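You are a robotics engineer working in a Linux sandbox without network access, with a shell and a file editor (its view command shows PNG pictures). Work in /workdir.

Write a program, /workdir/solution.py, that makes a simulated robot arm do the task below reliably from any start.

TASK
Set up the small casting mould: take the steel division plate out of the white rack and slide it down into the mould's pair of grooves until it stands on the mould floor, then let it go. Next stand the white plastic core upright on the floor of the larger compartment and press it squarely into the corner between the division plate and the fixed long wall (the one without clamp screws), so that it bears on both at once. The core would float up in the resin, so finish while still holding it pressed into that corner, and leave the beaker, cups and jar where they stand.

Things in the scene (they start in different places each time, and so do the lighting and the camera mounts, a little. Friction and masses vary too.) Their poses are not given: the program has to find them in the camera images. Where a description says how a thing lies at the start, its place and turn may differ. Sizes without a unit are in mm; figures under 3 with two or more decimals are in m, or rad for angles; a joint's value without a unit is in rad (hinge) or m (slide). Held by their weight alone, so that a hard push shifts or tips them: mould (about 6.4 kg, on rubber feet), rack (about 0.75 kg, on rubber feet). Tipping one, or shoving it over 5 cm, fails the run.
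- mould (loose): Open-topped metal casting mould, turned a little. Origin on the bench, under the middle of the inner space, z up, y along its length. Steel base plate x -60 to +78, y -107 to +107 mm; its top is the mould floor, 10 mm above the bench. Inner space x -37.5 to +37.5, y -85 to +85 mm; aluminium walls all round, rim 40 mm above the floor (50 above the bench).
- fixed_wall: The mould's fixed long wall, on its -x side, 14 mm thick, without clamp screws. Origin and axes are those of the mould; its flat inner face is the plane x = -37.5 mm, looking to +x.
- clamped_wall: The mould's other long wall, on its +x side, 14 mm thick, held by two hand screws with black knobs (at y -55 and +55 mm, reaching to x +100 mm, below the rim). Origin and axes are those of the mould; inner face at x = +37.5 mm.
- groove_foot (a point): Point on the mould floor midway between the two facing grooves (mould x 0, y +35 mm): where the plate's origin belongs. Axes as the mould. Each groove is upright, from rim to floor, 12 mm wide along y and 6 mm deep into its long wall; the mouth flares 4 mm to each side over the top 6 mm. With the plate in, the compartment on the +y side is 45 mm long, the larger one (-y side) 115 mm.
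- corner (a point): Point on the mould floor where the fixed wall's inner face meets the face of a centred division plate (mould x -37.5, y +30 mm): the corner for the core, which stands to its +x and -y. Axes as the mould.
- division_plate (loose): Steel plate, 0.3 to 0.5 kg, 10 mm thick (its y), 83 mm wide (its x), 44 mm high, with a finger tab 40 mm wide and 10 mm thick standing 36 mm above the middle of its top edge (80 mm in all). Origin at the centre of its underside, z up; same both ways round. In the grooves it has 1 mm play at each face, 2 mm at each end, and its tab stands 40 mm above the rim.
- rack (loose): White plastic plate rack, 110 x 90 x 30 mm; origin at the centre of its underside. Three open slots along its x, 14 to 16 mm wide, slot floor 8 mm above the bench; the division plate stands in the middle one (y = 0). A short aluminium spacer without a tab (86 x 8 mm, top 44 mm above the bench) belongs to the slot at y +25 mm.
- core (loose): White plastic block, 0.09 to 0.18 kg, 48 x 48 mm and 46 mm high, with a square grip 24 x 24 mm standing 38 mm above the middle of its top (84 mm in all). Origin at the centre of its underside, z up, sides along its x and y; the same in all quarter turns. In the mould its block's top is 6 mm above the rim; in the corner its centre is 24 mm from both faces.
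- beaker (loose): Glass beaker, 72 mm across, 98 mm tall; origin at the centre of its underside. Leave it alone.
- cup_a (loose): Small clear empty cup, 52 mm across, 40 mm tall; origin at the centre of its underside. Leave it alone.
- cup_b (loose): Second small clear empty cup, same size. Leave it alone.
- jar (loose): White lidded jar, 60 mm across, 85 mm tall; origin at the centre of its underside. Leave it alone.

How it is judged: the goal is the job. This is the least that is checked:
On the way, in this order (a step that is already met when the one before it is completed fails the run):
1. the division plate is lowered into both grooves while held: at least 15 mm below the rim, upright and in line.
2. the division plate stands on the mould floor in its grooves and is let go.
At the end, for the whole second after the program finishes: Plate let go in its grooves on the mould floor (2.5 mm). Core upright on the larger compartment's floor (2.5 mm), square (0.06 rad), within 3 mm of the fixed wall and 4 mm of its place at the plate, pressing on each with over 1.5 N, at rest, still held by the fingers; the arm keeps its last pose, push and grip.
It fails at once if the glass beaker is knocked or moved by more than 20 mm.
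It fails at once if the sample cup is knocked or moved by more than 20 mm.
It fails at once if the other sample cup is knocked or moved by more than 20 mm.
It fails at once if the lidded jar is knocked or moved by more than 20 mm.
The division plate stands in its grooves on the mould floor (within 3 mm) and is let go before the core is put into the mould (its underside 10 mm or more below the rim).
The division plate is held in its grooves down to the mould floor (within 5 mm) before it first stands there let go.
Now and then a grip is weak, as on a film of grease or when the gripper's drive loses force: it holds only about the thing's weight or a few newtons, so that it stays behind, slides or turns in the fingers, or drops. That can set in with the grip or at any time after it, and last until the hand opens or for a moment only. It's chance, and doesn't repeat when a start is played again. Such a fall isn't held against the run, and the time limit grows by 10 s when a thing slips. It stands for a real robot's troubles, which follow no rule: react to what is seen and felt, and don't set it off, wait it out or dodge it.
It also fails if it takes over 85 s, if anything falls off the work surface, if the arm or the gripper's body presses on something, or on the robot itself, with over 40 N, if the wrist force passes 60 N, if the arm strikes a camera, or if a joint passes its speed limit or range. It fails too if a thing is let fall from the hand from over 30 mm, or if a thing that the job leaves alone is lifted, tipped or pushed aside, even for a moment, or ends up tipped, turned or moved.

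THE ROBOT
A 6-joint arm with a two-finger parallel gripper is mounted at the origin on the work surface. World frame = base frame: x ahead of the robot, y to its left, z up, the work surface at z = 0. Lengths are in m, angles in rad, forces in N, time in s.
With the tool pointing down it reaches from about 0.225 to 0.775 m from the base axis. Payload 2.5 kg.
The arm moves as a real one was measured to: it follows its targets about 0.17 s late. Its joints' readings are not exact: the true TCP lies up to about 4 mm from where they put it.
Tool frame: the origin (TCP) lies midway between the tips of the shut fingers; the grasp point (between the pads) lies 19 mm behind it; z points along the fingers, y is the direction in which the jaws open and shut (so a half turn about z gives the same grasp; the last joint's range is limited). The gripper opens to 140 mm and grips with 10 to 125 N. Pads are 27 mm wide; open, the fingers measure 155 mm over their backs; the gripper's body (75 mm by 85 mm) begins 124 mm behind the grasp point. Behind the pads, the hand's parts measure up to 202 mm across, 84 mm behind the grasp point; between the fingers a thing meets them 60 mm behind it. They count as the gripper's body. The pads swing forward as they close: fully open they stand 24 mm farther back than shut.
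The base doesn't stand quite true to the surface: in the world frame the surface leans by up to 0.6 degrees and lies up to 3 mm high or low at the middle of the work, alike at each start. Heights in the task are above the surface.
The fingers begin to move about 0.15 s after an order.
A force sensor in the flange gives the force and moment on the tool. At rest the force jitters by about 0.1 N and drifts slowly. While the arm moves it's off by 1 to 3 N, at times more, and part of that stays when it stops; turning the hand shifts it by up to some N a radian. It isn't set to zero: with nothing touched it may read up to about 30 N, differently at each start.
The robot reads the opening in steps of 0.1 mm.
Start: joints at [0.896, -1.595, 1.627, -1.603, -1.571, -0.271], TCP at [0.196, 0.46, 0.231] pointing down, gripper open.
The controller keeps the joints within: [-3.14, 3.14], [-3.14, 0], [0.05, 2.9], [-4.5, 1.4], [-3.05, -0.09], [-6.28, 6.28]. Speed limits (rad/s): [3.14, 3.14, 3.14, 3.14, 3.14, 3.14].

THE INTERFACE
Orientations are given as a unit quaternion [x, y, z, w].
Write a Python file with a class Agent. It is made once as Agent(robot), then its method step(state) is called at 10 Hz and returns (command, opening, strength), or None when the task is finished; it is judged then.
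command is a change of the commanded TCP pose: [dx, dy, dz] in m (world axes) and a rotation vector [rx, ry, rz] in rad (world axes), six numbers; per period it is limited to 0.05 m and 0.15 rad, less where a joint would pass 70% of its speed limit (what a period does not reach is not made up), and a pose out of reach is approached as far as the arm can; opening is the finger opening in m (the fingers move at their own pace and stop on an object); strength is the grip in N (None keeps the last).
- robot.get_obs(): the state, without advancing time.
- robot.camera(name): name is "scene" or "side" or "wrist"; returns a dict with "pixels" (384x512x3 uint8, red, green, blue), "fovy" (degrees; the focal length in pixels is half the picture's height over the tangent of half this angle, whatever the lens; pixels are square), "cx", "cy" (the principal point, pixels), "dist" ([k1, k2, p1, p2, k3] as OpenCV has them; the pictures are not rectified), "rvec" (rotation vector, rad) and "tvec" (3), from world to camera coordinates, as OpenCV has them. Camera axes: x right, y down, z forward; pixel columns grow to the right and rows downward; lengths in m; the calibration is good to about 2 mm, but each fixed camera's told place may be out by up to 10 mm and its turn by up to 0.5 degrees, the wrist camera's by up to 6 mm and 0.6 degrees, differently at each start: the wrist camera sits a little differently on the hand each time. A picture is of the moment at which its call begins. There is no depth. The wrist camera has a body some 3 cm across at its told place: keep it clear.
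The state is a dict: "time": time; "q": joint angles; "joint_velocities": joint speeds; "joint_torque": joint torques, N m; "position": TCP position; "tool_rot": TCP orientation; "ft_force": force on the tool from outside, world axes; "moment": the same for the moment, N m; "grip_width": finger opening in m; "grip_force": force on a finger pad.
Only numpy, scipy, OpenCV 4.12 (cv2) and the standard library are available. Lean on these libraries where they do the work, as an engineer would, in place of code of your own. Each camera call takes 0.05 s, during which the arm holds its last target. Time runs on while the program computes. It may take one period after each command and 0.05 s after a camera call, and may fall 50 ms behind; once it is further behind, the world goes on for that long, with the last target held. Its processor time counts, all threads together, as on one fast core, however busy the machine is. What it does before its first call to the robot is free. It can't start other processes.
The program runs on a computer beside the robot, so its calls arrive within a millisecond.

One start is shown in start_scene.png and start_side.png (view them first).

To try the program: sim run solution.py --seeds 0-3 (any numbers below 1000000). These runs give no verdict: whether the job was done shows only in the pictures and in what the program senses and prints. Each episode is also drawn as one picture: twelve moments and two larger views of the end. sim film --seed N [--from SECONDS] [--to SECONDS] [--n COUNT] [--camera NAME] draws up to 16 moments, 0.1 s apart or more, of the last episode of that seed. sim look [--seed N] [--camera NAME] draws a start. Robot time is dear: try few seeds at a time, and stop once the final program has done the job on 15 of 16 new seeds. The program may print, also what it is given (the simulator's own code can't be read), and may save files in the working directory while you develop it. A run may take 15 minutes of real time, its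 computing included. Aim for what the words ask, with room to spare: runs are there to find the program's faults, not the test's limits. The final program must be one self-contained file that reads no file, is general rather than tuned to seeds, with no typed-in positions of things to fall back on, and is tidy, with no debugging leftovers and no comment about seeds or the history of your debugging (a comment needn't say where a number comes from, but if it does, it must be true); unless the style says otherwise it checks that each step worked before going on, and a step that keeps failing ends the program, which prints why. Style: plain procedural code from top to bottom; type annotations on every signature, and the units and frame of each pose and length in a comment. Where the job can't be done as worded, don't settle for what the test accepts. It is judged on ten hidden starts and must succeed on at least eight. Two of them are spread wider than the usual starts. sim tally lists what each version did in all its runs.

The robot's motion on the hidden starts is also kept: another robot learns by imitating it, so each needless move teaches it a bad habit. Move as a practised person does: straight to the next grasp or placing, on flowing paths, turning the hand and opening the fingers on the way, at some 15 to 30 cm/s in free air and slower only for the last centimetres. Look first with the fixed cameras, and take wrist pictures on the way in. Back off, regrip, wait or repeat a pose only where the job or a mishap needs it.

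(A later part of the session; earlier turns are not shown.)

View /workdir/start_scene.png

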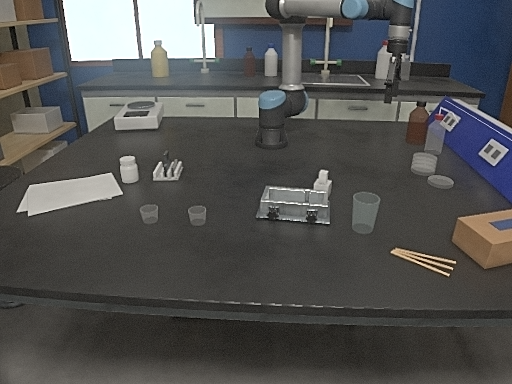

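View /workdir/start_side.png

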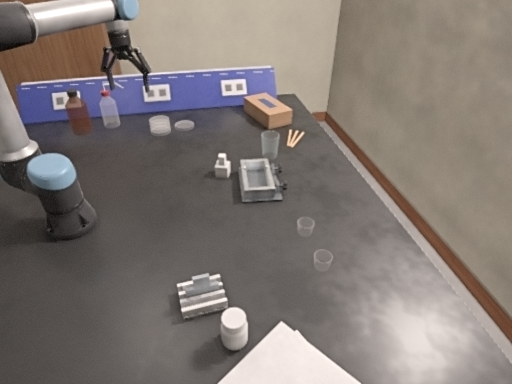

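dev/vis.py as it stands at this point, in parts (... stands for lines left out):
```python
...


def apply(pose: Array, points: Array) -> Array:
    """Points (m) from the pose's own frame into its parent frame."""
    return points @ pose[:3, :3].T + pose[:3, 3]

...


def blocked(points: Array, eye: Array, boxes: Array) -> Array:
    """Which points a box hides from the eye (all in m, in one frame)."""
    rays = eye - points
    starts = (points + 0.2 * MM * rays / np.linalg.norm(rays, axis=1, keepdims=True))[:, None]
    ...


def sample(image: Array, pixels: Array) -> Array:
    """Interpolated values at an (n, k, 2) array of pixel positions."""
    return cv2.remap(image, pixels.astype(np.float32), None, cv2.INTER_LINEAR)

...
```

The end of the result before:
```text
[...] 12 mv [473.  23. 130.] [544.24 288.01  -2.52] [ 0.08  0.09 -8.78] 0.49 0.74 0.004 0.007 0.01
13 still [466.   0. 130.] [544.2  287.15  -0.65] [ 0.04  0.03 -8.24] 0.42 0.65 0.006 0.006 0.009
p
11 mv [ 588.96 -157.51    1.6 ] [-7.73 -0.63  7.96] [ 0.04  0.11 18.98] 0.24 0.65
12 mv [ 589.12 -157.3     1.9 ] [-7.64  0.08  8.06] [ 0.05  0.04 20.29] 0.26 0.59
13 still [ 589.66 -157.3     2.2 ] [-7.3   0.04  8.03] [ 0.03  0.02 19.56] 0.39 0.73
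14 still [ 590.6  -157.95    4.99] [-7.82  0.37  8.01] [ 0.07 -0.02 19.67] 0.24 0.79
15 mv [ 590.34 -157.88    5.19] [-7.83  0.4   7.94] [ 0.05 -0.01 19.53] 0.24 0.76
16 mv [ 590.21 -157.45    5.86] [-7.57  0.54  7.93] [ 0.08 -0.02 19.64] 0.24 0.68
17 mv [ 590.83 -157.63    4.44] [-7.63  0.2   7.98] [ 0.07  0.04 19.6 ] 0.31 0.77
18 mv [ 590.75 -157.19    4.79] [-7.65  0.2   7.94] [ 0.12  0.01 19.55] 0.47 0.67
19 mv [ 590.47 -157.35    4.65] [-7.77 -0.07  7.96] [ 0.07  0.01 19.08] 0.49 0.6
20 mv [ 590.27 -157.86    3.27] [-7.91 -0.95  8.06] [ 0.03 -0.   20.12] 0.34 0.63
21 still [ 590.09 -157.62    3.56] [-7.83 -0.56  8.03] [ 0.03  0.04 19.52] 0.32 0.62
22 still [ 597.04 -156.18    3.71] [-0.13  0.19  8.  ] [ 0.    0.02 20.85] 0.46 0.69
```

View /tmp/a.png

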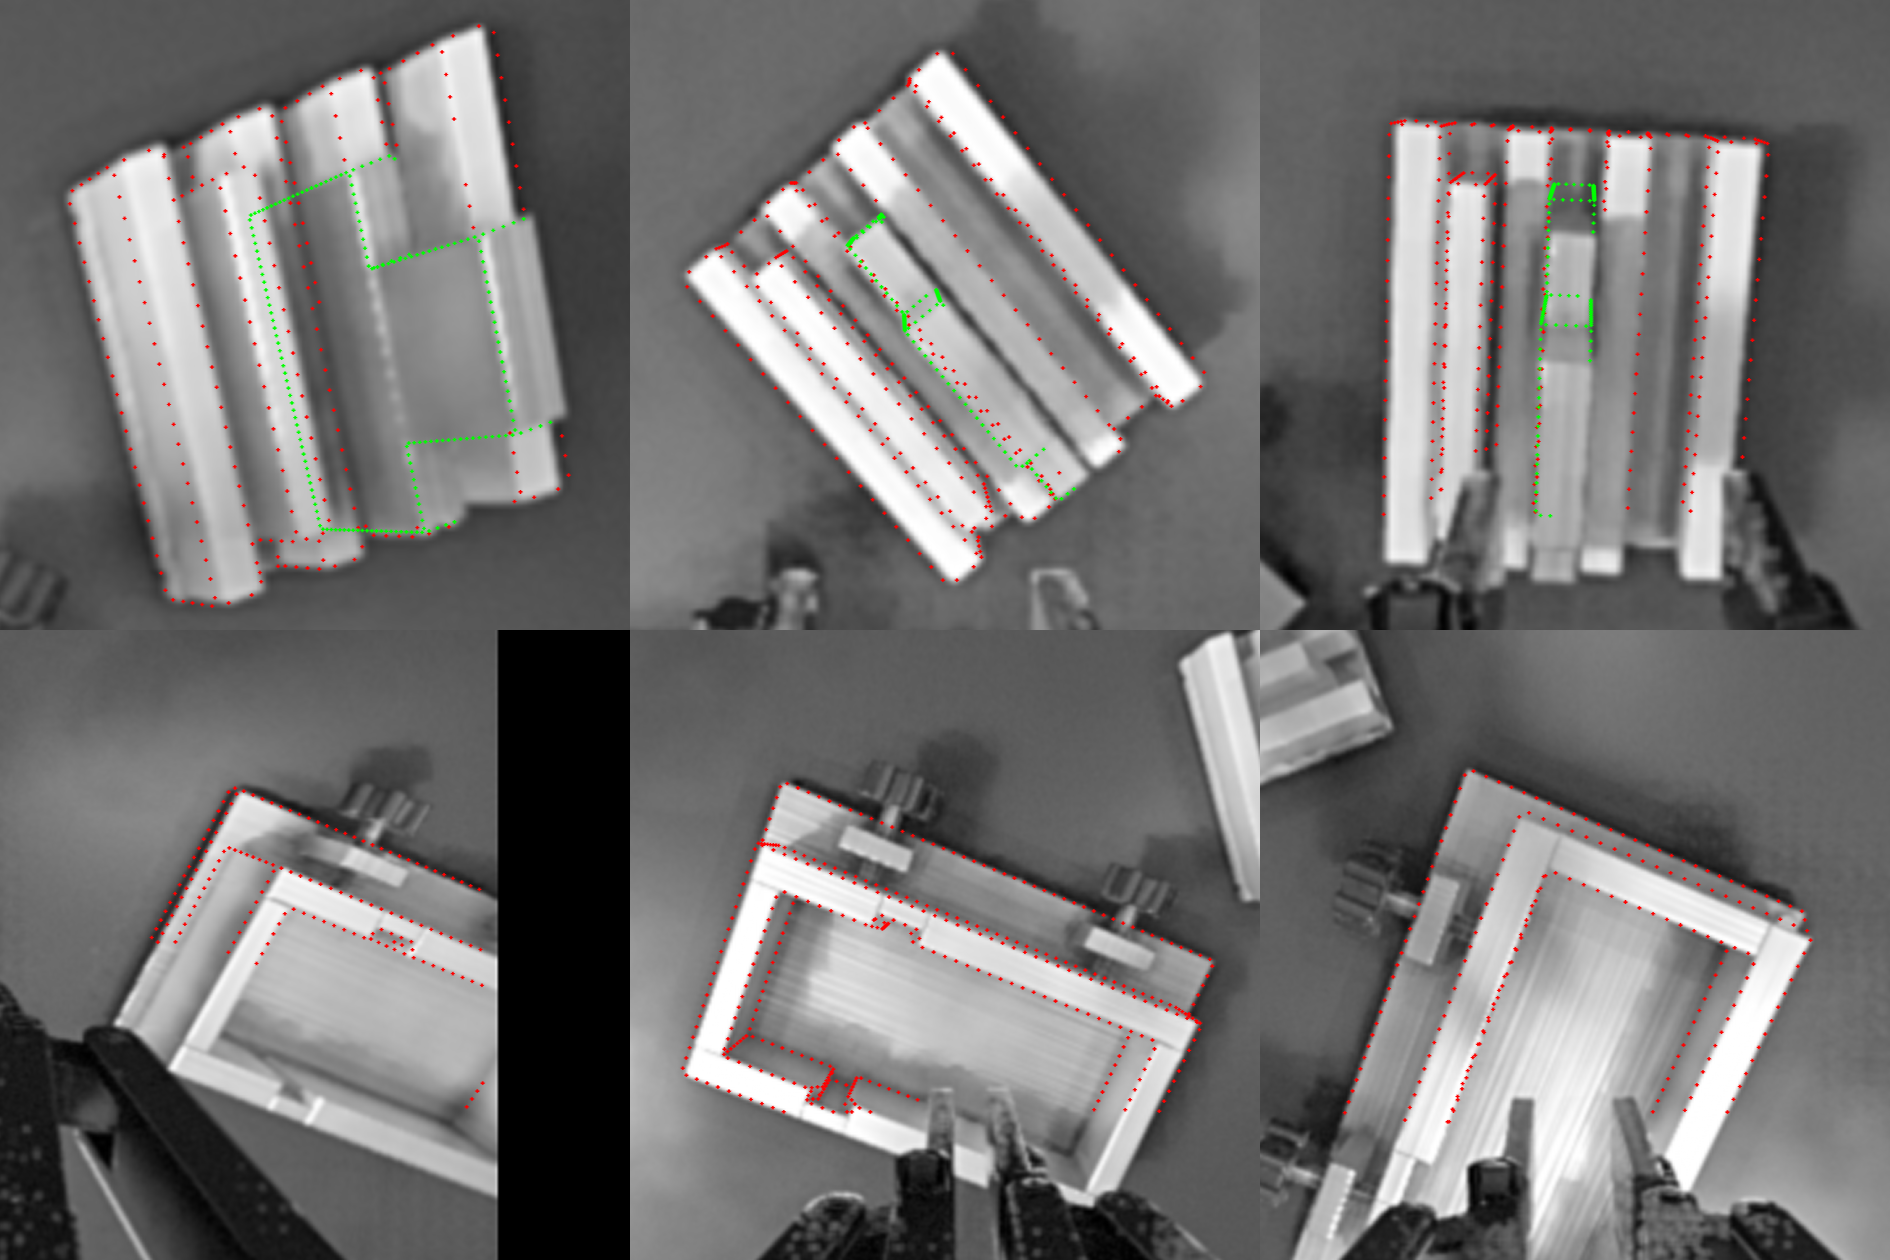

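```bash
cd /workdir; cat > solution.py <<'E'
"""Set up the casting mould: division plate into its grooves, then the core pressed into the corner.

Things are found by matching the edges of their box models to the pictures: roughly with the two
fixed cameras, then exactly with the wrist camera on the way in. The last millimetres go by force.

Poses are 4x4 matrices. Unless a comment says otherwise, lengths are in m, angles in rad and forces
in N, and poses and vectors are in the world (base) frame.
"""
from __future__ import annotations

from dataclasses import dataclass, field
from typing import Any, Callable, Generator, NamedTuple, Optional, Sequence

import cv2
import numpy as np
from scipy.spatial.transform import Rotation

cv2.setNumThreads(1)

Array = np.ndarray
Order = tuple[Array, float, float]  # change of the TCP pose (m, rad; world axes), opening (m), grip (N)
Steps = Generator[Order, None, Any]

MM = 1e-3      # m
PERIOD = 0.1   # s between orders

# A box is [x0, x1, y0, y1, z0, z1] in mm, in the frame of the thing it belongs to.
MOULD_BOXES = [
    [-60, 78, -107, 107, 3, 10],                                      # base plate
    [-51.5, 51.5, -99, -85, 10, 50], [-51.5, 51.5, 85, 99, 10, 50],   # end walls
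    [-51.5, -43.5, -85, 85, 10, 50], [43.5, 51.5, -85, 85, 10, 50],   # long walls behind the grooves
    [-43.5, -37.5, -85, 25, 10, 50], [37.5, 43.5, -85, 25, 10, 50],   # long walls on the grooves' -y side
    [-43.5, -37.5, 45, 85, 10, 50], [37.5, 43.5, 45, 85, 10, 50],     # long walls on the grooves' +y side
    [-43.5, -37.5, 25, 29, 10, 44], [37.5, 43.5, 25, 29, 10, 44],     # groove cheeks below the flare
    [-43.5, -37.5, 41, 45, 10, 44], [37.5, 43.5, 41, 45, 10, 44],
]
RACK_BOXES = [
    [-55, 55, -45, 45, 1, 8],                                         # slot floors
    [-55, 55, -45, -33, 8, 30], [-55, 55, -17, -7, 8, 30],            # ribs
    [-55, 55, 7, 17, 8, 30], [-55, 55, 33, 45, 8, 30],
    [-43, 43, 21, 29, 8, 44],                                         # spacer
]
RACKED_PLATE_BOXES = [[-41.5, 41.5, -5, 5, 8, 52], [-20, 20, -5, 5, 52, 88]]  # rack frame
PLATE_BOXES = [[-41.5, 41.5, -5, 5, 0, 44], [-20, 20, -5, 5, 44, 80]]
CORE_BOXES = [[-24, 24, -24, 24, 0, 46], [-12, 12, -12, 12, 46, 84]]

SLOT_FOOT = (0.0, 0.0, 0.008)            # m, rack frame: middle of the plate's slot floor
GROOVE_FOOT = (0.0, 0.035, 0.010)        # m, mould frame: the seated plate's origin
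CORE_FOOT = (-0.0135, 0.007, 0.010)      # m, mould frame: the core's origin with the plate's play taken up
WALL_HEIGHT = 0.040                      # m, mould floor to rim
CARRY_HEIGHT = 0.112                     # m above the bench: whatever travels clears the beaker
PLATE_GRIP_HEIGHT = 0.047                # m, plate frame: where the fingertips go
CORE_GRIP_HEIGHT = 0.052                 # m, core frame: where the fingertips go

CRUISE_SPEED = 0.30      # m/s
ACCELERATION = 0.6       # m/s^2
TURN_SPEED = 1.0         # rad/s
GRIP = 60.0              # N


class Failure(Exception):
    """A step keeps failing; the message says why."""


# ------------------------------------------------------------------------------------------------
# Geometry
# ------------------------------------------------------------------------------------------------
class Shape(NamedTuple):
    boxes: Array     # (n, 3, 2) lower and upper bounds, m, own frame
    points: Array    # (k, 3) samples along the edges, m, own frame
    tangents: Array  # (k, 3) unit direction of the edge at each sample, own frame


def make_pose(position: Sequence[float] = (0, 0, 0), rotvec: Sequence[float] = (0, 0, 0)) -> Array:
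    """Pose from a position (m) and a rotation vector (rad), both in the parent frame."""
    pose = np.eye(4)
    pose[:3, :3] = cv2.Rodrigues(np.asarray(rotvec, float))[0]
    pose[:3, 3] = position
    return pose


def apply(pose: Array, points: Array) -> Array:
    """Points (m) from the pose's own frame into its parent frame."""
    return points @ pose[:3, :3].T + pose[:3, 3]


def moved(pose: Array, shift: Sequence[float] = (0, 0, 0), turn: Sequence[float] = (0, 0, 0)) -> Array:
    """The pose shifted (m) and turned about its own origin (rotation vector, rad), in its parent's axes."""
    result = make_pose(pose[:3, 3] + shift, turn)
    result[:3, :3] = result[:3, :3] @ pose[:3, :3]
    return result


def difference(start: Array, end: Array) -> tuple[Array, Array]:
    """The shift (m) and turn (rad), in the parent's axes, that take one pose to another."""
    return end[:3, 3] - start[:3, 3], Rotation.from_matrix(end[:3, :3] @ start[:3, :3].T).as_rotvec()


def angle_between(start: Array, end: Array) -> float:
    """Size (rad) of the turn from one pose to another."""
    return float(np.linalg.norm(difference(start, end)[1]))


def grid(xs: Sequence[float], ys: Sequence[float], zs: Sequence[float] = (0.0,)) -> Array:
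    """All combinations of the given coordinates, as an (n, 3) array."""
    return np.stack(np.meshgrid(xs, ys, zs, indexing="ij"), -1).reshape(-1, 3)


def ticks(reach: float, step: float) -> Array:
    """Values from -reach to +reach."""
    return np.arange(-round(reach / step), round(reach / step) + 1) * step


def to_boxes(rows_mm: Sequence[Sequence[float]]) -> Array:
    """Boxes listed in mm as an (n, 3, 2) array in m, in the same frame."""
    return np.array(rows_mm, float).reshape(-1, 3, 2) * MM


def inside(points: Array, boxes: Array, margin: float = 1e-9) -> Array:
    """Whether each point lies in some box grown by the margin (all in m, in one frame)."""
    points = points[..., None, :]
    return ((points > boxes[..., 0] - margin) & (points < boxes[..., 1] + margin)).all(-1).any(-1)


def make_shape(rows_mm: Sequence[Sequence[float]], spacing: float) -> Shape:
    """Sample the edges of a union of boxes (mm, own frame) about every `spacing` (m)."""
    boxes = to_boxes(rows_mm)
    points, tangents = [], []
    for axis in range(3):
        across = [other for other in range(3) if other != axis]
        low, high = boxes[:, axis].min(), boxes[:, axis].max()
        along = np.linspace(low, high, 2 * round((high - low) / spacing) + 1)[1::2]
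        lines = np.unique([(a, b) for box in boxes for a in box[across[0]] for b in box[across[1]]], axis=0)
        samples = np.empty((len(lines), len(along), 3))
        samples[..., axis], samples[..., across] = along, lines[:, None]
        quadrants = np.zeros((4, 3))
        quadrants[:, across] = 0.1 * MM * np.array([[1, 1], [1, -1], [-1, 1], [-1, -1]])
        # One filled quadrant around a line is an outer edge, three are an inner one.
        points.append(samples[inside(samples[:, :, None] + quadrants, boxes).sum(-1) % 2 == 1])
        tangents.append(np.tile(np.eye(3)[axis], (len(points[-1]), 1)))
    return Shape(boxes, np.vstack(points), np.vstack(tangents))


def hidden(points: Array, eye: Array, boxes: Array) -> Array:
    """Which points a box hides from the eye (all in m, in one frame)."""
    rays = eye - points
    starts = (points + 0.2 * MM * rays / np.linalg.norm(rays, axis=1, keepdims=True))[:, None]
    scale = 1 / np.where(np.abs(rays) < 1e-9, 1e-9, rays)[:, None]
    low, high = (boxes[..., 0] - starts) * scale, (boxes[..., 1] - starts) * scale
    enter, leave = np.minimum(low, high).max(-1), np.maximum(low, high).min(-1)
    return ((enter < leave) & (leave > 0) & (enter < 1)).any(1)


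MOULD = make_shape(MOULD_BOXES, 0.005)
RACK = make_shape(RACK_BOXES, 0.005)
PLATE = make_shape(PLATE_BOXES, 0.002)
CORE = make_shape(CORE_BOXES, 0.002)
ROUGH_MOULD = make_shape(MOULD_BOXES, 0.016)
ROUGH_RACK = make_shape(RACK_BOXES + RACKED_PLATE_BOXES, 0.014)
ROUGH_CORE = make_shape(CORE_BOXES, 0.009)


# ------------------------------------------------------------------------------------------------
# Matching shapes to pictures
# ------------------------------------------------------------------------------------------------
class View(NamedTuple):
    grey: Array      # rectified picture
    edges: Array     # per pixel: edge strength (0 to 1) times cos and sin of twice the gradient's angle
    lens: Array      # 3x3 camera matrix, pixels
    pose: Array      # the camera, in the frame in which things are matched (the world unless noted)
    blockers: tuple  # (boxes, pose) of whatever may stand in the line of sight, in that same frame


def make_view(shot: dict[str, Any]) -> View:
    """Rectify a camera's picture and work out its edge directions."""
    focal = shot["pixels"].shape[0] / 2 / np.tan(np.radians(shot["fovy"]) / 2)
    lens = np.array([[focal, 0, shot["cx"]], [0, focal, shot["cy"]], [0, 0, 1]])
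    grey = cv2.cvtColor(shot["pixels"], cv2.COLOR_RGB2GRAY).astype(np.float32)
    grey = cv2.GaussianBlur(cv2.undistort(grey, lens, np.asarray(shot["dist"], float)), (0, 0), 0.6)
    gx, gy = cv2.Sobel(grey, -1, 1, 0, scale=1 / 8), cv2.Sobel(grey, -1, 0, 1, scale=1 / 8)
    gain = 1 / (cv2.magnitude(gx, gy) + 3) ** 2
    edges = cv2.GaussianBlur(cv2.merge([(gx * gx - gy * gy) * gain, 2 * gx * gy * gain]), (0, 0), 0.8)
    return View(grey, edges, lens, np.linalg.inv(make_pose(shot["tvec"], shot["rvec"])), ())


def behind(view: View, shape: Shape, pose: Array) -> View:
    """The view with one more thing (at a pose in the view's frame) that may hide others."""
    return view._replace(blockers=(*view.blockers, (shape.boxes, pose)))


def project(view: View, points: Array) -> Array:
    """Points (m, the view's frame) to pixels."""
    rays = (points - view.pose[:3, 3]) @ (view.pose[:3, :3] @ view.lens.T)
    return rays[..., :2] / np.maximum(rays[..., 2:], MM)


def sample(image: Array, pixels: Array) -> Array:
    """Interpolated values at an (n, k, 2) array of pixel positions."""
    return cv2.remap(image, pixels.astype(np.float32), None, cv2.INTER_LINEAR)


def visible_edges(shape: Shape, pose: Array, view: View) -> tuple[Array, Array]:
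    """Edge samples (m, own frame) and their directions that the view shows of a thing at a pose."""
    points = apply(pose, shape.points)
    pixels = project(view, points)
    seen = ((pixels > 5) & (pixels < np.array(view.grey.shape[::-1]) - 6)).all(1)
    for boxes, place in ((shape.boxes, pose), *view.blockers):
        inverse = np.linalg.inv(place)
        seen[seen] = ~hidden(apply(inverse, points[seen]), apply(inverse, view.pose[:3, 3]), boxes)
    return shape.points[seen], shape.tangents[seen]


def edge_pixels(view: View, pose: Array, points: Array, tangents: Array) -> tuple[Array, Array, Array]:
    """Pixels, unit normals and foreshortening (0 to 1) of edge samples (m, own frame) at a pose."""
    pixels = project(view, apply(pose, points))
    along = project(view, apply(pose, points + MM * tangents)) - pixels
    lengths = np.linalg.norm(along, axis=1) + 1e-9
    return pixels, along[:, ::-1] * (1, -1) / lengths[:, None], lengths / lengths.max()


def match_scores(shape: Shape, pose: Array, shifts: Array, view: View) -> Array:
    """How well the picture's edges agree (-1 to 1) with a thing at the pose plus each shift (m)."""
    points, tangents = visible_edges(shape, pose, view)
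    if len(points) < 8:
        return np.zeros(len(shifts))
    _, normals, weights = edge_pixels(view, pose, points, tangents)
    wanted = np.stack([normals[:, 0] ** 2 - normals[:, 1] ** 2, 2 * normals[:, 0] * normals[:, 1]], 1)
    wanted *= weights[:, None] / weights.sum()
    matrix = view.pose[:3, :3] @ view.lens.T
    rays = ((apply(pose, points) - view.pose[:3, 3]) @ matrix).astype(np.float32)
    steps = (shifts @ matrix).astype(np.float32)
    scale = 1 / (steps[:, 2:] + rays[:, 2])
    columns, rows = (steps[:, :1] + rays[:, 0]) * scale, (steps[:, 1:2] + rays[:, 1]) * scale
    found = cv2.remap(view.edges, columns, rows, cv2.INTER_LINEAR)
    return found.reshape(len(shifts), -1) @ wanted.ravel().astype(np.float32)


def search(shape: Shape, poses: Sequence[Array], shifts: Array, views: Sequence[View]) -> tuple[Array, float]:
    """The best of the poses, each tried with each shift (m, the views' frame), and its mean score."""
    scores = np.array([np.mean([match_scores(shape, pose, shifts, view) for view in views], 0) for pose in poses])
    best, shift = np.unravel_index(scores.argmax(), scores.shape)
    return moved(poses[best], shifts[shift]), float(scores.max())


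def yawed(pose: Array, yaws: Sequence[float]) -> list[Array]:
    """The world pose turned about the vertical by each angle (rad)."""
    return [moved(pose, turn=(0, 0, yaw)) for yaw in yaws]


def fit(shape: Shape, pose: Array, views: Sequence[View], slack: Sequence[float]) -> tuple[Array, float]:
    """Pull a pose onto the pictures' edges; returns it and the share of edge samples that agree.

    `slack` is how far it may be expected to move along (m) and about (rad) the views' frame's axes.
    """
    seen = [(view, *visible_edges(shape, pose, view)) for view in views]
    seen = [entry for entry in seen if len(entry[1]) >= 8]
    if not seen:
        return pose, 0.0
    prior = np.diag(1 / np.square(slack))
    total, share = np.zeros(6), 0.0
    for reach in (3.0, 2.0, 1.5, 1.5):  # pixels within which an edge is looked for
        pulls, errors, contrasts, lengths = map(np.concatenate, zip(*(
            edge_errors(view, pose, points, tangents, reach) for view, points, tangents in seen)))
        change = np.zeros(6)
        for _ in range(4):
            misfit = (errors - pulls @ change) / (0.3 * reach)
            weighted = pulls.T * (lengths * contrasts ** 2 / (contrasts ** 2 + 64) / (1 + misfit ** 2) ** 2)
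            change = np.linalg.solve(weighted @ pulls + prior, weighted @ errors - prior @ total)
        total += change
        pose = moved(pose, change[:3], change[3:])
        share = float(np.average((np.abs(errors - pulls @ change) < 0.7) & (contrasts > 3), weights=lengths))
    return pose, share


def edge_errors(view: View, pose: Array, points: Array, tangents: Array,
                reach: float) -> tuple[Array, Array, Array, Array]:
    """Look across each edge sample (m, own frame) for the picture's edge within `reach` pixels.

    Returns how the sample moves (pixels) with the pose's shift and turn, how far the picture's edge
    is (pixels), that edge's contrast (grey levels) and the sample's foreshortening.
    """
    pixels, normals, lengths = edge_pixels(view, pose, points, tangents)
    offsets = ticks(reach + 1, 0.5)
    profile = sample(view.grey, pixels[:, None] + offsets[:, None] * normals[:, None])
    slope = np.abs(profile[:, 2:] - profile[:, :-2])
    left, middle, right = slope[:, :-2], slope[:, 1:-1], slope[:, 2:]
    merit = middle * ((middle >= left) & (middle > right)) * np.exp(-(offsets[2:-2] / reach) ** 2)
    peak = np.arange(len(points)), merit.argmax(1)
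    bend = np.maximum(2 * middle[peak] - left[peak] - right[peak], 1e-6)
    errors = offsets[2:-2][peak[1]] + np.clip(0.25 * (right[peak] - left[peak]) / bend, -0.25, 0.25)
    placed = apply(pose, points)
    matrix = view.lens @ view.pose[:3, :3].T
    pulls = normals @ matrix[:2] - (normals * pixels).sum(1)[:, None] * matrix[2]
    pulls /= ((placed - view.pose[:3, 3]) @ matrix[2])[:, None]
    return np.hstack([pulls, np.cross(placed - pose[:3, 3], pulls)]), errors, merit[peak], lengths


# ------------------------------------------------------------------------------------------------
# The first look, with the fixed cameras
# ------------------------------------------------------------------------------------------------
BENCH_XS = np.arange(0.22, 0.80, 0.008)   # m, world: the arm's reach in front of its base
BENCH_YS = np.arange(-0.60, 0.60, 0.008)
BENCH = grid(BENCH_XS, BENCH_YS)


def busy_places(views: Sequence[View]) -> Array:
    """Which points of BENCH are within reach and have edges around them in both pictures."""
    density = []
    for view in views:
        blurred = cv2.blur(np.linalg.norm(view.edges, axis=2), (15, 15))
        values = sample(blurred, project(view, BENCH + (0, 0, 0.035))[None]).reshape(len(BENCH_XS), -1)
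        density.append(cv2.dilate(values, np.ones((3, 3))).ravel())
    both = np.minimum(*density) * (np.linalg.norm(BENCH, axis=1) < 0.8)
    return both > np.quantile(both, 0.72)


def find_on_bench(name: str, shape: Shape, yaws: Array, scene: View, side: View,
                  places: Array) -> tuple[Array, Array]:
    """World pose of a standing thing by the side camera, and by the scene camera, among BENCH[places]."""
    scores = np.zeros((2, len(yaws), len(BENCH)), np.float32)
    for band in np.array_split(BENCH_YS, 3):
        cells = np.flatnonzero(places & (BENCH[:, 1] >= band[0]) & (BENCH[:, 1] <= band[-1]))
        if len(cells):
            middle = BENCH[cells].mean(0)
            for turn, pose in enumerate(yawed(make_pose(middle), yaws)):
                scores[:, turn, cells] = [match_scores(shape, pose, BENCH[cells] - middle, view)
                                          for view in (scene, side)]
    # The two cameras disagree by a few cells, most along the scene camera's line of sight.
    scores = scores.reshape(2, len(yaws), len(BENCH_XS), -1)
    total = np.array([cv2.dilate(first, np.ones((7, 5))) + second for first, second in zip(*scores)])
    finds = []
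    for _ in range(4):
        turn, row, column = np.unravel_index(total.argmax(), total.shape)
        total[:, max(row - 6, 0):row + 7, max(column - 6, 0):column + 7] = 0
        poses = yawed(make_pose((BENCH_XS[row], BENCH_YS[column], 0)), yaws[turn] + ticks(0.1, 0.05))
        finds.append([search(shape, poses, grid(ticks(reach, 0.003), ticks(reach, 0.003)), [view])
                      for view, reach in ((side, 0.009), (scene, 0.03))])
    (by_side, side_score), (by_scene, scene_score) = max(finds, key=lambda find: find[0][1] + find[1][1])
    if side_score + scene_score < 0.3:
        raise Failure(f"the fixed cameras do not show the {name}")
    return by_side, by_scene


def covered(shape: Shape, pose: Array) -> Array:
    """Which points of BENCH lie under or right beside a thing at a world pose."""
    return inside(apply(np.linalg.inv(pose), BENCH), shape.boxes[:1], 0.02)


def survey(robot: Any) -> tuple[Array, Array, Array]:
    """World poses of the mould, the rack and the core, good to some 15 mm."""
    scene, side = make_view(robot.camera("scene")), make_view(robot.camera("side"))
    places = busy_places([scene, side])
    mould, by_scene = find_on_bench("mould", ROUGH_MOULD, ticks(1.0, 0.1), scene, side, places)
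    scene = scene._replace(pose=moved(scene.pose, mould[:3, 3] - by_scene[:3, 3]))
    places &= ~covered(MOULD, mould)
    rack, _ = find_on_bench("rack", ROUGH_RACK, ticks(np.pi / 2, np.pi / 20), scene, side, places)
    places &= ~covered(RACK, rack)
    core, _ = find_on_bench("core", ROUGH_CORE, ticks(np.pi / 4, np.pi / 16), scene, side, places)
    return mould, rack, core


# ------------------------------------------------------------------------------------------------
# The arm and its wrist camera
# ------------------------------------------------------------------------------------------------
@dataclass
class Thing:
    name: str
    shape: Shape
    pose: Array                                      # world
    views: list[View] = field(default_factory=list)  # the latest wrist pictures that show it


@dataclass
class Arm:
    robot: Any
    state: dict[str, Any] = field(default_factory=dict)
    target: Array = field(default_factory=make_pose)       # the commanded TCP pose, world
    opening: float = 0.14                                  # m, as ordered
    mounts: list[Array] = field(default_factory=list)      # measured corrections of the wrist camera
    forces: list[Array] = field(default_factory=list)      # wrist force at each step, N, world axes
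    load: Optional[Thing] = None                           # what the fingers hold
    load_pose: Array = field(default_factory=make_pose)    # its pose in the tool frame


def tool_pose(state: dict[str, Any]) -> Array:
    """The measured TCP pose, world."""
    return make_pose(state["position"], Rotation.from_quat(state["tool_rot"]).as_rotvec())


def pad_boxes(opening: float) -> list[list[float]]:
    """The finger pads (mm, tool frame) at an opening (m); they swing on links 100 mm long."""
    half = opening / MM / 2
    tip = np.sqrt(100 ** 2 - (half - 4.9) ** 2) - 99.88
    return [[-13.5, 13.5, half, half + 6.5, tip - 65, tip], [-13.5, 13.5, -half - 6.5, -half, tip - 65, tip]]


def hand_boxes(opening: float) -> Array:
    """Boxes (m, tool frame) around what of the hand the wrist camera sees at an opening (m)."""
    half = opening / MM / 2
    pads = to_boxes(pad_boxes(opening)) + np.array([-1, 1]) * MM
    links = [[-20, 20, half - 1, half + 45, -150, -55], [-20, 20, -half - 45, 1 - half, -150, -55]]
    return np.vstack([pads, to_boxes(links)])


def measure_mount(arm: Arm, view: View, opening: float) -> None:
    """Measure where the wrist camera really sits from the pads in a view (tool frame, as told)."""
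    eye = view.pose[:3, 3]
    pads = make_shape(pad_boxes(opening), 0.002)
    near_tips = pads.points[:, 2] > pads.points[:, 2].max() - 0.03
    pads = Shape(pads.boxes - eye[:, None], pads.points[near_tips] - eye, pads.tangents[near_tips])
    shifts = grid(ticks(0.009, MM), ticks(0.009, MM), ticks(0.006, 0.002))
    pose, _ = search(pads, [make_pose(eye)], shifts, [view])
    pose, share = fit(pads, pose, [view], [0.005] * 6)
    if share > 0.5:
        arm.mounts.append(np.concatenate(difference(view.pose, make_pose(eye) @ np.linalg.inv(pose) @ view.pose)))


def wrist_view(arm: Arm) -> View:
    """Take a wrist picture, placed in the world with the measured camera mount."""
    state = arm.robot.get_obs()
    view, tool = make_view(arm.robot.camera("wrist")), tool_pose(state)
    mount = np.linalg.inv(tool) @ view.pose
    if state["grip_width"] > 0.135:
        measure_mount(arm, view._replace(pose=mount), state["grip_width"])
    if arm.mounts:
        mount = moved(mount, *np.split(np.median(arm.mounts, 0), 2))
    return view._replace(pose=tool @ mount, blockers=((hand_boxes(state["grip_width"]), tool),))


STANDING_SLACK = (0.01, 0.01, 0.003, 1e-4, 1e-4, 0.1)  # m and rad, world axes


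def sight(thing: Thing, view: View, turns: Sequence[float] = (0.0,)) -> bool:
    """Update a standing thing's pose if the view shows enough of it; `turns` (rad) are also tried."""
    middle = project(view, apply(thing.pose, thing.shape.boxes.mean((0, 2))))
    if not (40 < middle[0] < view.grey.shape[1] - 40 and 30 < middle[1] < 235):
        return False
    yaws = np.add.outer(turns, ticks(0.12, 0.04)).ravel()
    shifts = grid(ticks(0.025, 0.0025), ticks(0.025, 0.0025))
    pose, score = search(thing.shape, yawed(thing.pose, yaws), shifts, [view])
    pose, share = fit(thing.shape, pose, [view], STANDING_SLACK)
    if score < 0.2 or share < 0.45:
        return False
    thing.views = [*thing.views[-5:], view]
    thing.pose, _ = fit(thing.shape, pose, thing.views[-3:], STANDING_SLACK)
    return True


def sight_racked_plate(plate: Thing, rack: Thing, view: View) -> None:
    """Update the rack's pose, then the plate's along its slot from all the rack's pictures."""
    if sight(rack, behind(view, PLATE, plate.pose), (0.0,) if rack.views else (0.0, np.pi)):
        plate.views = [behind(seen._replace(blockers=seen.blockers[:1]), RACK, rack.pose) for seen in rack.views]
        shifts = grid(ticks(0.02, MM), ticks(0.002, MM)) @ rack.pose[:3, :3].T
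        pose, _ = search(PLATE, [rack.pose @ make_pose(SLOT_FOOT)], shifts, plate.views)
        plate.pose, _ = fit(PLATE, pose, plate.views[-4:], (0.003, 0.003, 0.0003, 1e-4, 1e-4, 0.01))


# ------------------------------------------------------------------------------------------------
# Moving
# ------------------------------------------------------------------------------------------------
def send(arm: Arm, target: Array) -> Steps:
    """Order the TCP towards a world pose for one period."""
    shift, turn = difference(arm.target, target)
    share = 1 / max(1.0, np.linalg.norm(shift) / 0.045, np.linalg.norm(turn) / 0.13)
    arm.target = moved(arm.target, shift * share, turn * share)
    yield np.concatenate([shift, turn]) * share, arm.opening, GRIP
    arm.forces.append(np.asarray(arm.state["ft_force"]))


def arch(start: Array, end: Array, height: float, rise: float, fall: float) -> Array:
    """Points (m, world) of a path that goes straight up by `rise`, over at `height`, straight down by `fall`."""
    first, second = np.array([*start[:2], max(height, start[2] + rise)]), np.array([*end[:2], max(height, end[2] + fall)])
    leave, arrive = start + (0, 0, rise), end + (0, 0, fall)
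    span = np.linalg.norm(second - first) + 1e-9
    corner = (second - first) * min(0.5, 0.08 / span)
    u = np.linspace(0, 1, 16)[:, None]
    climb = (1 - u) ** 2 * leave + 2 * u * (1 - u) * first + u ** 2 * (first + corner)
    sink = (1 - u) ** 2 * (second - corner) + 2 * u * (1 - u) * second + u ** 2 * arrive
    return np.vstack([start, climb, sink, end])


def travel(arm: Arm, aim: Callable[[], Array], watch: Callable[[float], None], height: float,
           rise: float, fall: float, end_speed: float) -> Steps:
    """Move the TCP along an arch to the world pose that `aim` gives, turning the hand on the way.

    `watch` is called at every other step with the distance left (m); it may take a picture and so
    change the aim. `height`, `rise` and `fall` (m) shape the arch; `end_speed` is in m/s.
    """
    start, goal = arm.target, aim()
    done, speed, step = 0.0, 0.0, 0
    while done < 1:
        goal = moved(goal, *(0.5 * part for part in difference(goal, aim())))
        path = arch(start[:3, 3], goal[:3, 3], height, rise, fall)
        along = np.concatenate([[0], np.cumsum(np.linalg.norm(np.diff(path, axis=0), axis=1))])
        length, turn = along[-1], difference(start, goal)[1]
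        left = (1 - done) * length
        if step % 2 == 0:
            watch(left)
        turning = max(length - rise - fall, 0.01)
        braking = np.sqrt(end_speed ** 2 + ACCELERATION * max(left - speed * PERIOD, 0))
        speed = min(speed + ACCELERATION * PERIOD, CRUISE_SPEED, braking,
                    max(TURN_SPEED * turning / (1.5 * np.linalg.norm(turn) + 1e-9), end_speed))
        done = min(1.0, done + speed * PERIOD / length)
        position = np.array([np.interp(done * length, along, path[:, axis]) for axis in range(3)])
        u = np.clip((done * length - rise) / turning, 0, 1)
        yield from send(arm, moved(start, position - start[:3, 3], turn * u * u * (3 - 2 * u)))
        step += 1


def hold_still(arm: Arm, periods: int) -> Steps:
    for _ in range(periods):
        yield from send(arm, arm.target)


def grasps(height: float, count: int) -> list[Array]:
    """TCP poses in a thing's frame, from above with the tips at `height` (m), in `count` equal turns."""
    return yawed(make_pose((0, 0, height), (np.pi, 0, 0)), np.arange(count) * 2 * np.pi / count)


def close_on(arm: Arm, thing: Thing, width: float) -> Steps:
    """Close the fingers; true if they stop at the width (m) of the thing's handle."""
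    arm.opening = 0.0
    for _ in range(12):
        before = arm.state["grip_width"]
        yield from hold_still(arm, 1)
        if before < width + 0.003 and abs(arm.state["grip_width"] - before) < 0.0005:
            break
    return abs(arm.state["grip_width"] - width) < 0.003


def job(arm: Arm) -> Steps:
    arm.target = tool_pose(arm.state)
    mould_pose, rack_pose, core_pose = survey(arm.robot)
    mould, rack, core = Thing("mould", MOULD, mould_pose), Thing("rack", RACK, rack_pose), Thing("core", CORE, core_pose)
    plate = Thing("plate", PLATE, rack.pose @ make_pose(SLOT_FOOT))

    def plate_grasp() -> Array:
        return min((plate.pose @ g for g in grasps(PLATE_GRIP_HEIGHT, 2)), key=lambda p: angle_between(p, mould.pose @ grasps(0, 1)[0]))

    def watch_plate(left: float) -> None:
        view = wrist_view(arm)
        if left < 0.2:
            arm.opening = 0.034
        if left > 0.03:
            sight_racked_plate(plate, rack, view)
        if left > 0.25:
            sight(mould, view)
        print(f"{arm.state['time']:.2f} left {left:.3f} plate", (plate.pose[:3, 3] * 1e3).round(1), (np.linalg.inv(rack.pose) @ plate.pose)[:3, 3].round(4) * 1e3, len(rack.views))

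    yield from travel(arm, plate_grasp, watch_plate, 0.16, 0.0, 0.05, 0.03)
    print("mounts", (np.array(arm.mounts) * 1e3).round(1))
    yield from hold_still(arm, 1)
    ok = yield from close_on(arm, plate, 0.010)
    held = np.linalg.inv(tool_pose(arm.state)) @ plate.pose
    print("grasp", ok, held[:3, 3] * 1e3)
    arm.load_pose = make_pose((held[0, 3], 0, held[2, 3]), (np.pi, 0, 0))

    def watch_mould(left: float) -> None:
        view = wrist_view(arm)
        sight(mould, behind(view, thing.shape, view.blockers[0][1] @ arm.load_pose))
        print(f"{arm.state['time']:.2f} left {left:.3f} mould", (mould.pose[:3, 3] * 1e3).round(1), round(np.arctan2(mould.pose[1, 0], mould.pose[0, 0]), 4), len(mould.views))

    thing = plate
    seat = lambda: mould.pose @ make_pose(GROOVE_FOOT) @ np.linalg.inv(arm.load_pose)
    yield from travel(arm, lambda: moved(seat(), (0, 0, WALL_HEIGHT + 0.004)), watch_mould, CARRY_HEIGHT + PLATE_GRIP_HEIGHT, 0.04, 0.02, 0.02)
    tare = np.mean(arm.forces[-3:], 0)
    axes = mould.pose[:3, :3]
    for i in range(120):
        f = axes.T @ (arm.forces[-1] - tare)
        off = axes.T @ (arm.state["position"] - seat()[:3, 3])
        print(f"{arm.state['time']:.2f}", (off * 1e3).round(2), (axes.T @ (arm.target[:3, 3] - seat()[:3, 3]) * 1e3).round(2), f.round(1))
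        if f[2] > 6:
            break
        side = np.clip(np.sign(f[:2]) * np.maximum(np.abs(f[:2]) - 2, 0) * 0.03 * MM, -MM / 2, MM / 2)
        yield from send(arm, moved(arm.target, axes @ np.array([*side, -(0.002 if 0.009 < off[2] < 0.036 else 0.0007)])))
    for d in [(0, 0, 0)] * 4 + [(0, 0, .5)] * 6 + [(0, 0, 0)] * 2:
        yield from send(arm, moved(arm.target, axes @ np.array(d) * MM))
        print(f"{arm.state['time']:.2f}", (axes.T @ (arm.state["position"] - seat()[:3, 3]) * 1e3).round(2), (axes.T @ (arm.target[:3, 3] - seat()[:3, 3]) * 1e3).round(2), (axes.T @ (arm.forces[-1] - tare)).round(1))
    home = arm.target
    for ax in (0, 1):
        for sg in (1, -1):
            for i in range(24):
                yield from send(arm, moved(arm.target, axes[:, ax] * sg * 0.3 * MM))
                f = axes.T @ (arm.forces[-1] - tare)
                print("probe", (axes.T @ (arm.state["position"] - seat()[:3, 3]) * 1e3).round(2), (axes.T @ (arm.target[:3, 3] - seat()[:3, 3]) * 1e3).round(2), f.round(1))
                if -sg * f[ax] > 8:
                    break
            yield from send(arm, home)
            yield from hold_still(arm, 3)
    yield from send(arm, moved(arm.target, (0, 0, -0.002)))
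    yield from hold_still(arm, 3)
    arm.opening = 0.034
    yield from hold_still(arm, 4)


class Agent:
    def __init__(self, robot: Any) -> None:
        self.arm = Arm(robot)
        self.steps = job(self.arm)

    def step(self, state: dict[str, Any]) -> Optional[Order]:
        self.arm.state = state
        try:
            return next(self.steps, None)
        except Failure as failure:
            print(f"Stopped: {failure}")
            return None
E
cat > dev/rec.py <<'E'
"""dev wrapper: runs solution.py and records everything"""
import sys,pickle,importlib.util,time,numpy as np
np.set_printoptions(suppress=True,linewidth=200)
spec=importlib.util.spec_from_file_location('sol','/workdir/solution.py'); S=importlib.util.module_from_spec(spec); sys.modules['sol']=S; spec.loader.exec_module(S)
class Rob:
    def __init__(s,r): s.r=r; s.pics=[]
    def get_obs(s): return s.r.get_obs()
    def camera(s,n):
        o=s.r.get_obs(); c=s.r.camera(n); s.pics.append((n,o,c)); return c
class Agent:
    def __init__(s,robot): s.r=Rob(robot); s.a=S.Agent(s.r); s.log=[]
    def step(s,st):
        t=time.process_time()
        try: o=s.a.step(st)
        except Exception:
            import traceback; print(traceback.format_exc()); o=None
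        s.log.append((st,o,s.a.arm.target.copy(),time.process_time()-t,s.a.arm.load_pose.copy()))
        if o is None:
            tag='%d'%(abs(s.r.pics[0][2]['tvec'][0])*1e7); print('tag',tag,'max cpu',np.sort([l[3] for l in s.log])[-3:].round(2))
            pickle.dump((s.log,s.r.pics,s.a.arm.mounts),open(f'/workdir/data/r{tag}.pkl','wb'))
        return o
E
sim run dev/rec.py --seeds 0
```

```text
seed 0: ran (21.74 s, 0.49 s of it while the program computed)
  peaks (forces smoothed over 0.04 s; joint_speed as a share of its limit): {'wrist_N': 17.92, 'joint_speed': 0.38}
  printed:
    0.00 left 0.825 plate [ 591. -165.    8.] [ 0. -0.  8.] 0
    0.84 left 0.807 plate [ 591. -165.    8.] [ 0. -0.  8.] 0
    1.09 left 0.765 plate [ 591. -165.    8.] [ 0. -0.  8.] 0
    1.34 left 0.705 plate [ 591. -165.    8.] [ 0. -0.  8.] 0
    1.59 left 0.645 plate [ 591. -165.    8.] [ 0. -0.  8.] 0
    1.84 left 0.585 plate [ 591. -165.    8.] [ 0. -0.  8.] 0
    2.09 left 0.525 plate [ 591. -165.    8.] [ 0. -0.  8.] 0
    2.34 left 0.465 plate [ 591. -165.    8.] [ 0. -0.  8.] 0
    2.59 left 0.405 plate [ 591. -165.    8.] [ 0. -0.  8.] 0
    2.84 left 0.345 plate [ 586.5 -152.4    7.9] [-6.4 -0.1  8. ] 1
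    3.09 left 0.282 plate [ 588.6 -156.4    1.4] [-7.   0.3  8. ] 2
    3.34 left 0.223 plate [ 589.1 -157.9   -0.3] [-7.2  0.1  8. ] 3
    3.59 left 0.164 plate [ 589.3 -157.7    1. ] [-7.3 -0.1  7.9] 4
    3.84 left 0.110 plate [ 589.5 -157.9    1.6] [-7.5 -0.3  8. ] 5
    4.09 left 0.067 plate [ 589.6 -157.6    2.3] [-7.5  0.2  7.9] 6
    4.34 left 0.036 plate [ 589.8 -157.9    2.9] [-7.6 -0.   7.9] 6
    4.59 left 0.015 plate [ 589.8 -157.9    2.9] [-7.6 -0.   7.9] 6
    4.84 left 0.004 plate [ 589.8 -157.9    2.9] [-7.6 -0.   7.9] 6
    mounts [[ 4.  -2.2  4.6  0.4  0.1 -0.6]
     [ 3.9 -2.2  4.6  0.2  0.  -0.3]
     [ 2.9 -2.3  4.6  0.1  0.2 -0.2]
     [ 3.1 -2.2  4.6  0.6  0.1 -0.8]
     [ 3.8 -2.3  4.7 -0.2  0.   0.6]
     [ 2.8 -2.2  4.7  0.2  0.2 -0. ]
     [ 2.8 -2.2  4.8  0.3  0.2 -0.2]
     [ 3.2 -2.   4.3  0.9  0.1 -1.5]
     [ 2.7 -2.   4.4  0.7  0.2 -1.1]
     [ 2.9 -2.   4.2  0.4 -0.2 -0.5]
     [ 3.  -2.5  5.1 -0.7  0.1  1.1]
     [ 3.  -2.7  4.   0.3  0.3  0.1]
     [ 3.  -2.6  4.1  0.4 -0.1 -0.8]]
    grasp True [-0.1331522  -0.14776794 47.23078993]
    5.59 left 0.352 mould [468.9  11.1  -6.3] -0.384 3
    5.84 left 0.334 mould [468.9  11.1  -6.3] -0.384 3
    6.09 left 0.292 mould [468.9  11.1  -6.3] -0.384 3
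    6.34 left 0.238 mould [468.9  11.1  -6.3] -0.384 3
    6.59 left 0.185 mould [468.9  11.1  -6.3] -0.384 3
    6.84 left 0.132 mould [468.9  11.1  -6.3] -0.384 3
    7.09 left 0.084 mould [469.3  11.6  -6.3] -0.3856 4
    7.34 left 0.048 mould [470.1  11.9  -6.8] -0.3815 5
    7.59 left 0.023 mould [470.8  12.2  -5.6] -0.3829 6
    7.84 left 0.008 mould [470.9  11.9  -5.8] -0.3836 6
    8.09 left 0.002 mould [471.   11.7  -5.8] -0.3838 6
    8.24 [-0.67  0.06 46.47] [-0.25  0.14 43.98] [-0.  -0.2  0.4]
    8.34 [-0.56  0.09 44.82] [-0.25  0.14 43.28] [-0.2 -0.3  0.9]
    8.44 [-0.51  0.09 43.64] [-0.25  0.14 42.58] [-0.5 -0.3  0.1]
    8.54 [-0.49  0.1  42.79] [-0.25  0.14 41.88] [0.4 0.3 0.1]
    8.64 [-0.48  0.1  42.04] [-0.25  0.14 41.18] [-0.  -0.4 -0.1]
    8.74 [-0.48  0.1  41.33] [-0.25  0.14 40.48] [ 0.2 -0.1  0.1]
    8.84 [-0.48  0.1  40.62] [-0.25  0.14 39.78] [ 0.2  0.2 -0.1]
    8.94 [-0.48  0.1  39.92] [-0.25  0.14 39.08] [ 0.3 -0.1 -0.2]
    9.04 [-0.48  0.1  39.22] [-0.25  0.14 38.38] [-0.  -0.3  0. ]
    9.14 [-0.48  0.1  38.52] [-0.25  0.14 37.68] [-0.  -0.   0.1]
    9.24 [-0.48  0.1  37.82] [-0.25  0.14 36.98] [-0.1 -0.3  0. ]
    9.34 [-0.48  0.1  37.12] [-0.25  0.14 36.28] [0.5 0.2 0.1]
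    9.44 [-0.48  0.1  36.42] [-0.25  0.14 35.58] [-0.2 -0.1  0.5]
    9.54 [-0.48  0.1  35.72] [-0.25  0.14 34.88] [ 0.5 -0.1 -0.6]
    9.64 [-0.46  0.1  34.93] [-0.25  0.14 32.88] [ 1.  -0.5  0. ]
    9.74 [-0.42  0.04 33.53] [-0.25  0.14 30.88] [-0.1 -1.5  0. ]
    9.84 [-0.44 -0.05 31.69] [-0.25  0.14 28.88] [ 0.7 -1.4  0.7]
    9.94 [-0.45 -0.07 29.74] [-0.25  0.14 26.88] [ 0.4 -1.3  0.4]
    10.04 [-0.45 -0.09 27.76] [-0.25  0.14 24.88] [-0.4 -1.5  0.2]
    10.14 [-0.44 -0.1  25.77] [-0.25  0.14 22.88] [ 0.1 -0.7  0.2]
    10.24 [-0.44 -0.11 23.77] [-0.25  0.14 20.88] [ 0.2 -1.3  0.5]
    10.34 [-0.44 -0.13 21.77] [-0.25  0.14 18.88] [ 0.4 -1.8  0.1]
    10.44 [-0.44 -0.13 19.77] [-0.25  0.14 16.88] [-0.1 -1.1  0.4]
    10.54 [-0.44 -0.15 17.77] [-0.25  0.14 14.88] [ 0.4 -1.5  0.3]
    10.64 [-0.44 -0.17 15.77] [-0.25  0.14 12.88] [ 0.6 -2.5  0.3]
    10.74 [-0.43 -0.18 13.77] [-0.25  0.13 10.88] [ 0.5 -2.1  0.7]
    10.84 [-0.43 -0.21 11.77] [-0.25  0.13  8.88] [ 0.2 -2.1  0.6]
    10.94 [-0.43 -0.23  9.77] [-0.25  0.12  6.88] [ 0.3 -2.2  0.1]
    11.04 [-0.42 -0.25  7.78] [-0.25  0.12  4.88] [ 0.3 -2.4  0.2]
    11.14 [-0.44 -0.27  5.87] [-0.25  0.11  4.18] [-0.5 -3.2  0.2]
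    11.24 [-0.45 -0.3   4.59] [-0.25  0.07  3.48] [-0.  -2.7 -0.6]
    11.34 [-0.43 -0.32  3.71] [-0.25  0.05  2.78] [-0.5 -2.6 -0.5]
    11.44 [-0.43 -0.35  2.96] [-0.25  0.03  2.08] [-0.1 -3.  -0.4]
    11.54 [-0.43 -0.36  2.24] [-0.25  0.    1.38] [-0.  -2.6 -0.3]
    11.64 [-0.43 -0.38  1.54] [-0.25 -0.02  0.68] [-0.4 -2.8  0.7]
    11.74 [-0.43 -0.39  0.84] [-0.25 -0.04 -0.02] [ 0.4 -2.6  0.1]
    11.84 [-0.28 -0.39  0.28] [-0.25 -0.06 -0.72] [-1.2 -3.3  7.8]
    11.94 [-0.01 -0.37  0.16] [-0.25 -0.06 -0.72] [-3.5 -3.1 16.3]
    12.04 [ 0.15 -0.36  0.12] [-0.25 -0.06 -0.72] [-4.  -3.9 18.7]
    12.14 [ 0.21 -0.36  0.11] [-0.25 -0.06 -0.72] [-4.1 -3.9 19. ]
    12.24 [ 0.23 -0.36  0.11] [-0.25 -0.06 -0.72] [-4.1 -3.9 19.1]
    12.34 [ 0.22 -0.36  0.13] [-0.25 -0.06 -0.22] [-3.3 -3.8 17.5]
    12.44 [ 0.15 -0.37  0.21] [-0.25 -0.06  0.28] [-1.3 -2.7 11.1]
    12.54 [ 0.01 -0.39  0.32] [-0.25 -0.06  0.78] [ 1.2 -2.5  4.5]
    12.64 [-0.21 -0.41  0.48] [-0.25 -0.06  1.28] [ 1.1 -1.8  0.3]
    12.74 [-0.46 -0.41  0.73] [-0.25 -0.06  1.78] [ 0.9 -1.8 -0.8]
    12.84 [-0.51 -0.41  1.19] [-0.25 -0.06  2.28] [ 0.8 -1.6 -0.9]
    12.94 [-0.51 -0.4   1.63] [-0.25 -0.06  2.28] [ 0.7 -1.9 -1.1]
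    13.04 [-0.48 -0.39  1.87] [-0.25 -0.06  2.28] [ 0.9 -1.7 -0.7]
    probe [-0.47 -0.39  1.94] [ 0.05 -0.06  2.28] [ 1.1 -1.7 -0.9]
    probe [-0.35 -0.4   1.95] [ 0.35 -0.06  2.28] [ 0.4 -2.  -0.6]
    probe [-0.09 -0.39  1.97] [ 0.65 -0.06  2.28] [-0.  -2.  -0.5]
    probe [ 0.2  -0.39  1.97] [ 0.95 -0.06  2.28] [-0.6 -2.  -0.7]
    probe [ 0.5  -0.4   1.97] [ 1.25 -0.06  2.28] [-0.6 -2.2 -0.5]
    probe [ 0.79 -0.4   1.96] [ 1.55 -0.06  2.28] [-0.  -2.5 -1. ]
    probe [ 1.09 -0.4   1.97] [ 1.85 -0.06  2.28] [ 0.1 -2.2 -0.6]
    probe [ 1.38 -0.4   1.96] [ 2.15 -0.06  2.28] [-0.2 -2.3 -0.8]
    probe [ 1.69 -0.41  1.96] [ 2.45 -0.06  2.28] [-0.8 -2.2 -0.5]
    probe [ 1.99 -0.4   1.96] [ 2.75 -0.06  2.28] [-0.8 -1.7 -0.5]
    probe [ 2.16 -0.4   1.92] [ 3.05 -0.06  2.28] [-2.2 -2.  -0.1]
    probe [ 2.25 -0.4   1.84] [ 3.35 -0.06  2.28] [-3.9 -2.1  1. ]
    probe [ 2.35 -0.4   1.76] [ 3.65 -0.06  2.28] [-5.7 -2.5  1.1]
    probe [ 2.44 -0.4   1.67] [ 3.95 -0.06  2.28] [-6.9 -2.5  1.5]
    probe [ 2.52 -0.4   1.57] [ 4.25 -0.06  2.28] [-8.5 -2.9  1.9]
    probe [-0.39 -0.36  2.03] [-0.55 -0.06  2.28] [ 0.6 -1.9 -0.9]
    probe [-0.61 -0.35  2.02] [-0.85 -0.06  2.28] [ 0.4 -1.7 -0.8]
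    probe [-0.88 -0.36  2.02] [-1.15 -0.06  2.28] [ 1.  -1.6 -0.5]
    probe [-1.16 -0.35  2.02] [-1.45 -0.06  2.28] [ 0.6 -2.  -0.7]
    probe [-1.46 -0.35  2.03] [-1.75 -0.06  2.28] [ 0.6 -2.1 -0.6]
    probe [-1.77 -0.35  2.02] [-2.05 -0.06  2.28] [ 0.7 -2.2 -0.6]
    probe [-2.04 -0.34  2.03] [-2.35 -0.06  2.28] [ 2.  -2.  -1.2]
    probe [-2.14 -0.34  2.1 ] [-2.65 -0.06  2.28] [ 3.6 -1.6 -1.5]
    probe [-2.24 -0.35  2.19] [-2.95 -0.06  2.28] [ 4.5 -1.4 -2.2]
    probe [-2.35 -0.35  2.27] [-3.25 -0.06  2.28] [ 5.7 -1.  -2.3]
    probe [-2.44 -0.35  2.37] [-3.55 -0.06  2.28] [ 7.4 -1.6 -2.4]
    probe [-2.55 -0.35  2.46] [-3.85 -0.06  2.28] [ 8.6 -0.9 -2.7]
    probe [-0.59 -0.37  1.96] [-0.25  0.24  2.28] [-0.5 -1.9 -0.6]
    probe [-0.57 -0.26  1.95] [-0.25  0.54  2.28] [-0.3 -2.7 -0.7]
    probe [-0.54 -0.14  1.95] [-0.25  0.84  2.28] [-0.2 -3.4 -0.8]
    probe [-0.53 -0.02  1.94] [-0.25  1.14  2.28] [-0.9 -5.3 -0.3]
    probe [-0.52  0.1   1.93] [-0.25  1.44  2.28] [-1.  -7.   0.6]
    probe [-0.51  0.21  1.92] [-0.25  1.74  2.28] [-0.8 -7.6  0.8]
    probe [-0.49  0.32  1.92] [-0.25  2.04  2.28] [-0.8 -9.2  0.9]
    probe [-0.5  -0.4   1.97] [-0.25 -0.36  2.28] [-0.  -2.6 -1.5]
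    probe [-0.5  -0.5   1.98] [-0.25 -0.66  2.28] [ 0.  -1.4 -1.5]
    probe [-0.5  -0.64  2.  ] [-0.25 -0.96  2.28] [ 0.2 -0.7 -1.3]
    probe [-0.49 -0.85  2.03] [-0.25 -1.26  2.28] [ 0.4 -0.1 -1. ]
    probe [-0.49 -1.14  2.03] [-0.25 -1.56  2.28] [ 0.4 -0.3 -0.6]
    probe [-0.5  -1.44  2.02] [-0.25 -1.86  2.28] [ 0.3 -0.4 -1.5]
    probe [-0.5  -1.73  2.02] [-0.25 -2.16  2.28] [ 0.6 -0.5 -1.2]
    probe [-0.49 -2.03  2.03] [-0.25 -2.46  2.28] [ 0.6 -0.1 -1. ]
    probe [-0.5  -2.27  2.03] [-0.25 -2.76  2.28] [ 0.6  0.6 -0.6]
    probe [-0.5  -2.45  2.05] [-0.25 -3.06  2.28] [ 0.1  1.2 -0.5]
    probe [-0.5  -2.62  2.06] [-0.25 -3.36  2.28] [ 0.3  2.3 -0.7]
    probe [-0.51 -2.79  2.08] [-0.25 -3.66  2.28] [ 0.1  3.4 -1.3]
    probe [-0.51 -2.93  2.09] [-0.25 -3.96  2.28] [ 1.   4.4 -0.7]
    probe [-0.51 -3.08  2.11] [-0.25 -4.26  2.28] [ 0.7  5.7 -1.2]
    probe [-0.51 -3.22  2.13] [-0.25 -4.56  2.28] [ 0.8  7.1 -1.5]
    probe [-0.52 -3.34  2.14] [-0.25 -4.86  2.28] [ 0.7  8.9 -1.3]
    tag 642292 max cpu [0.11 0.11 0.87]
seed 0 drawn, picture: /workdir/pics/film_14_0.png
1 run
```

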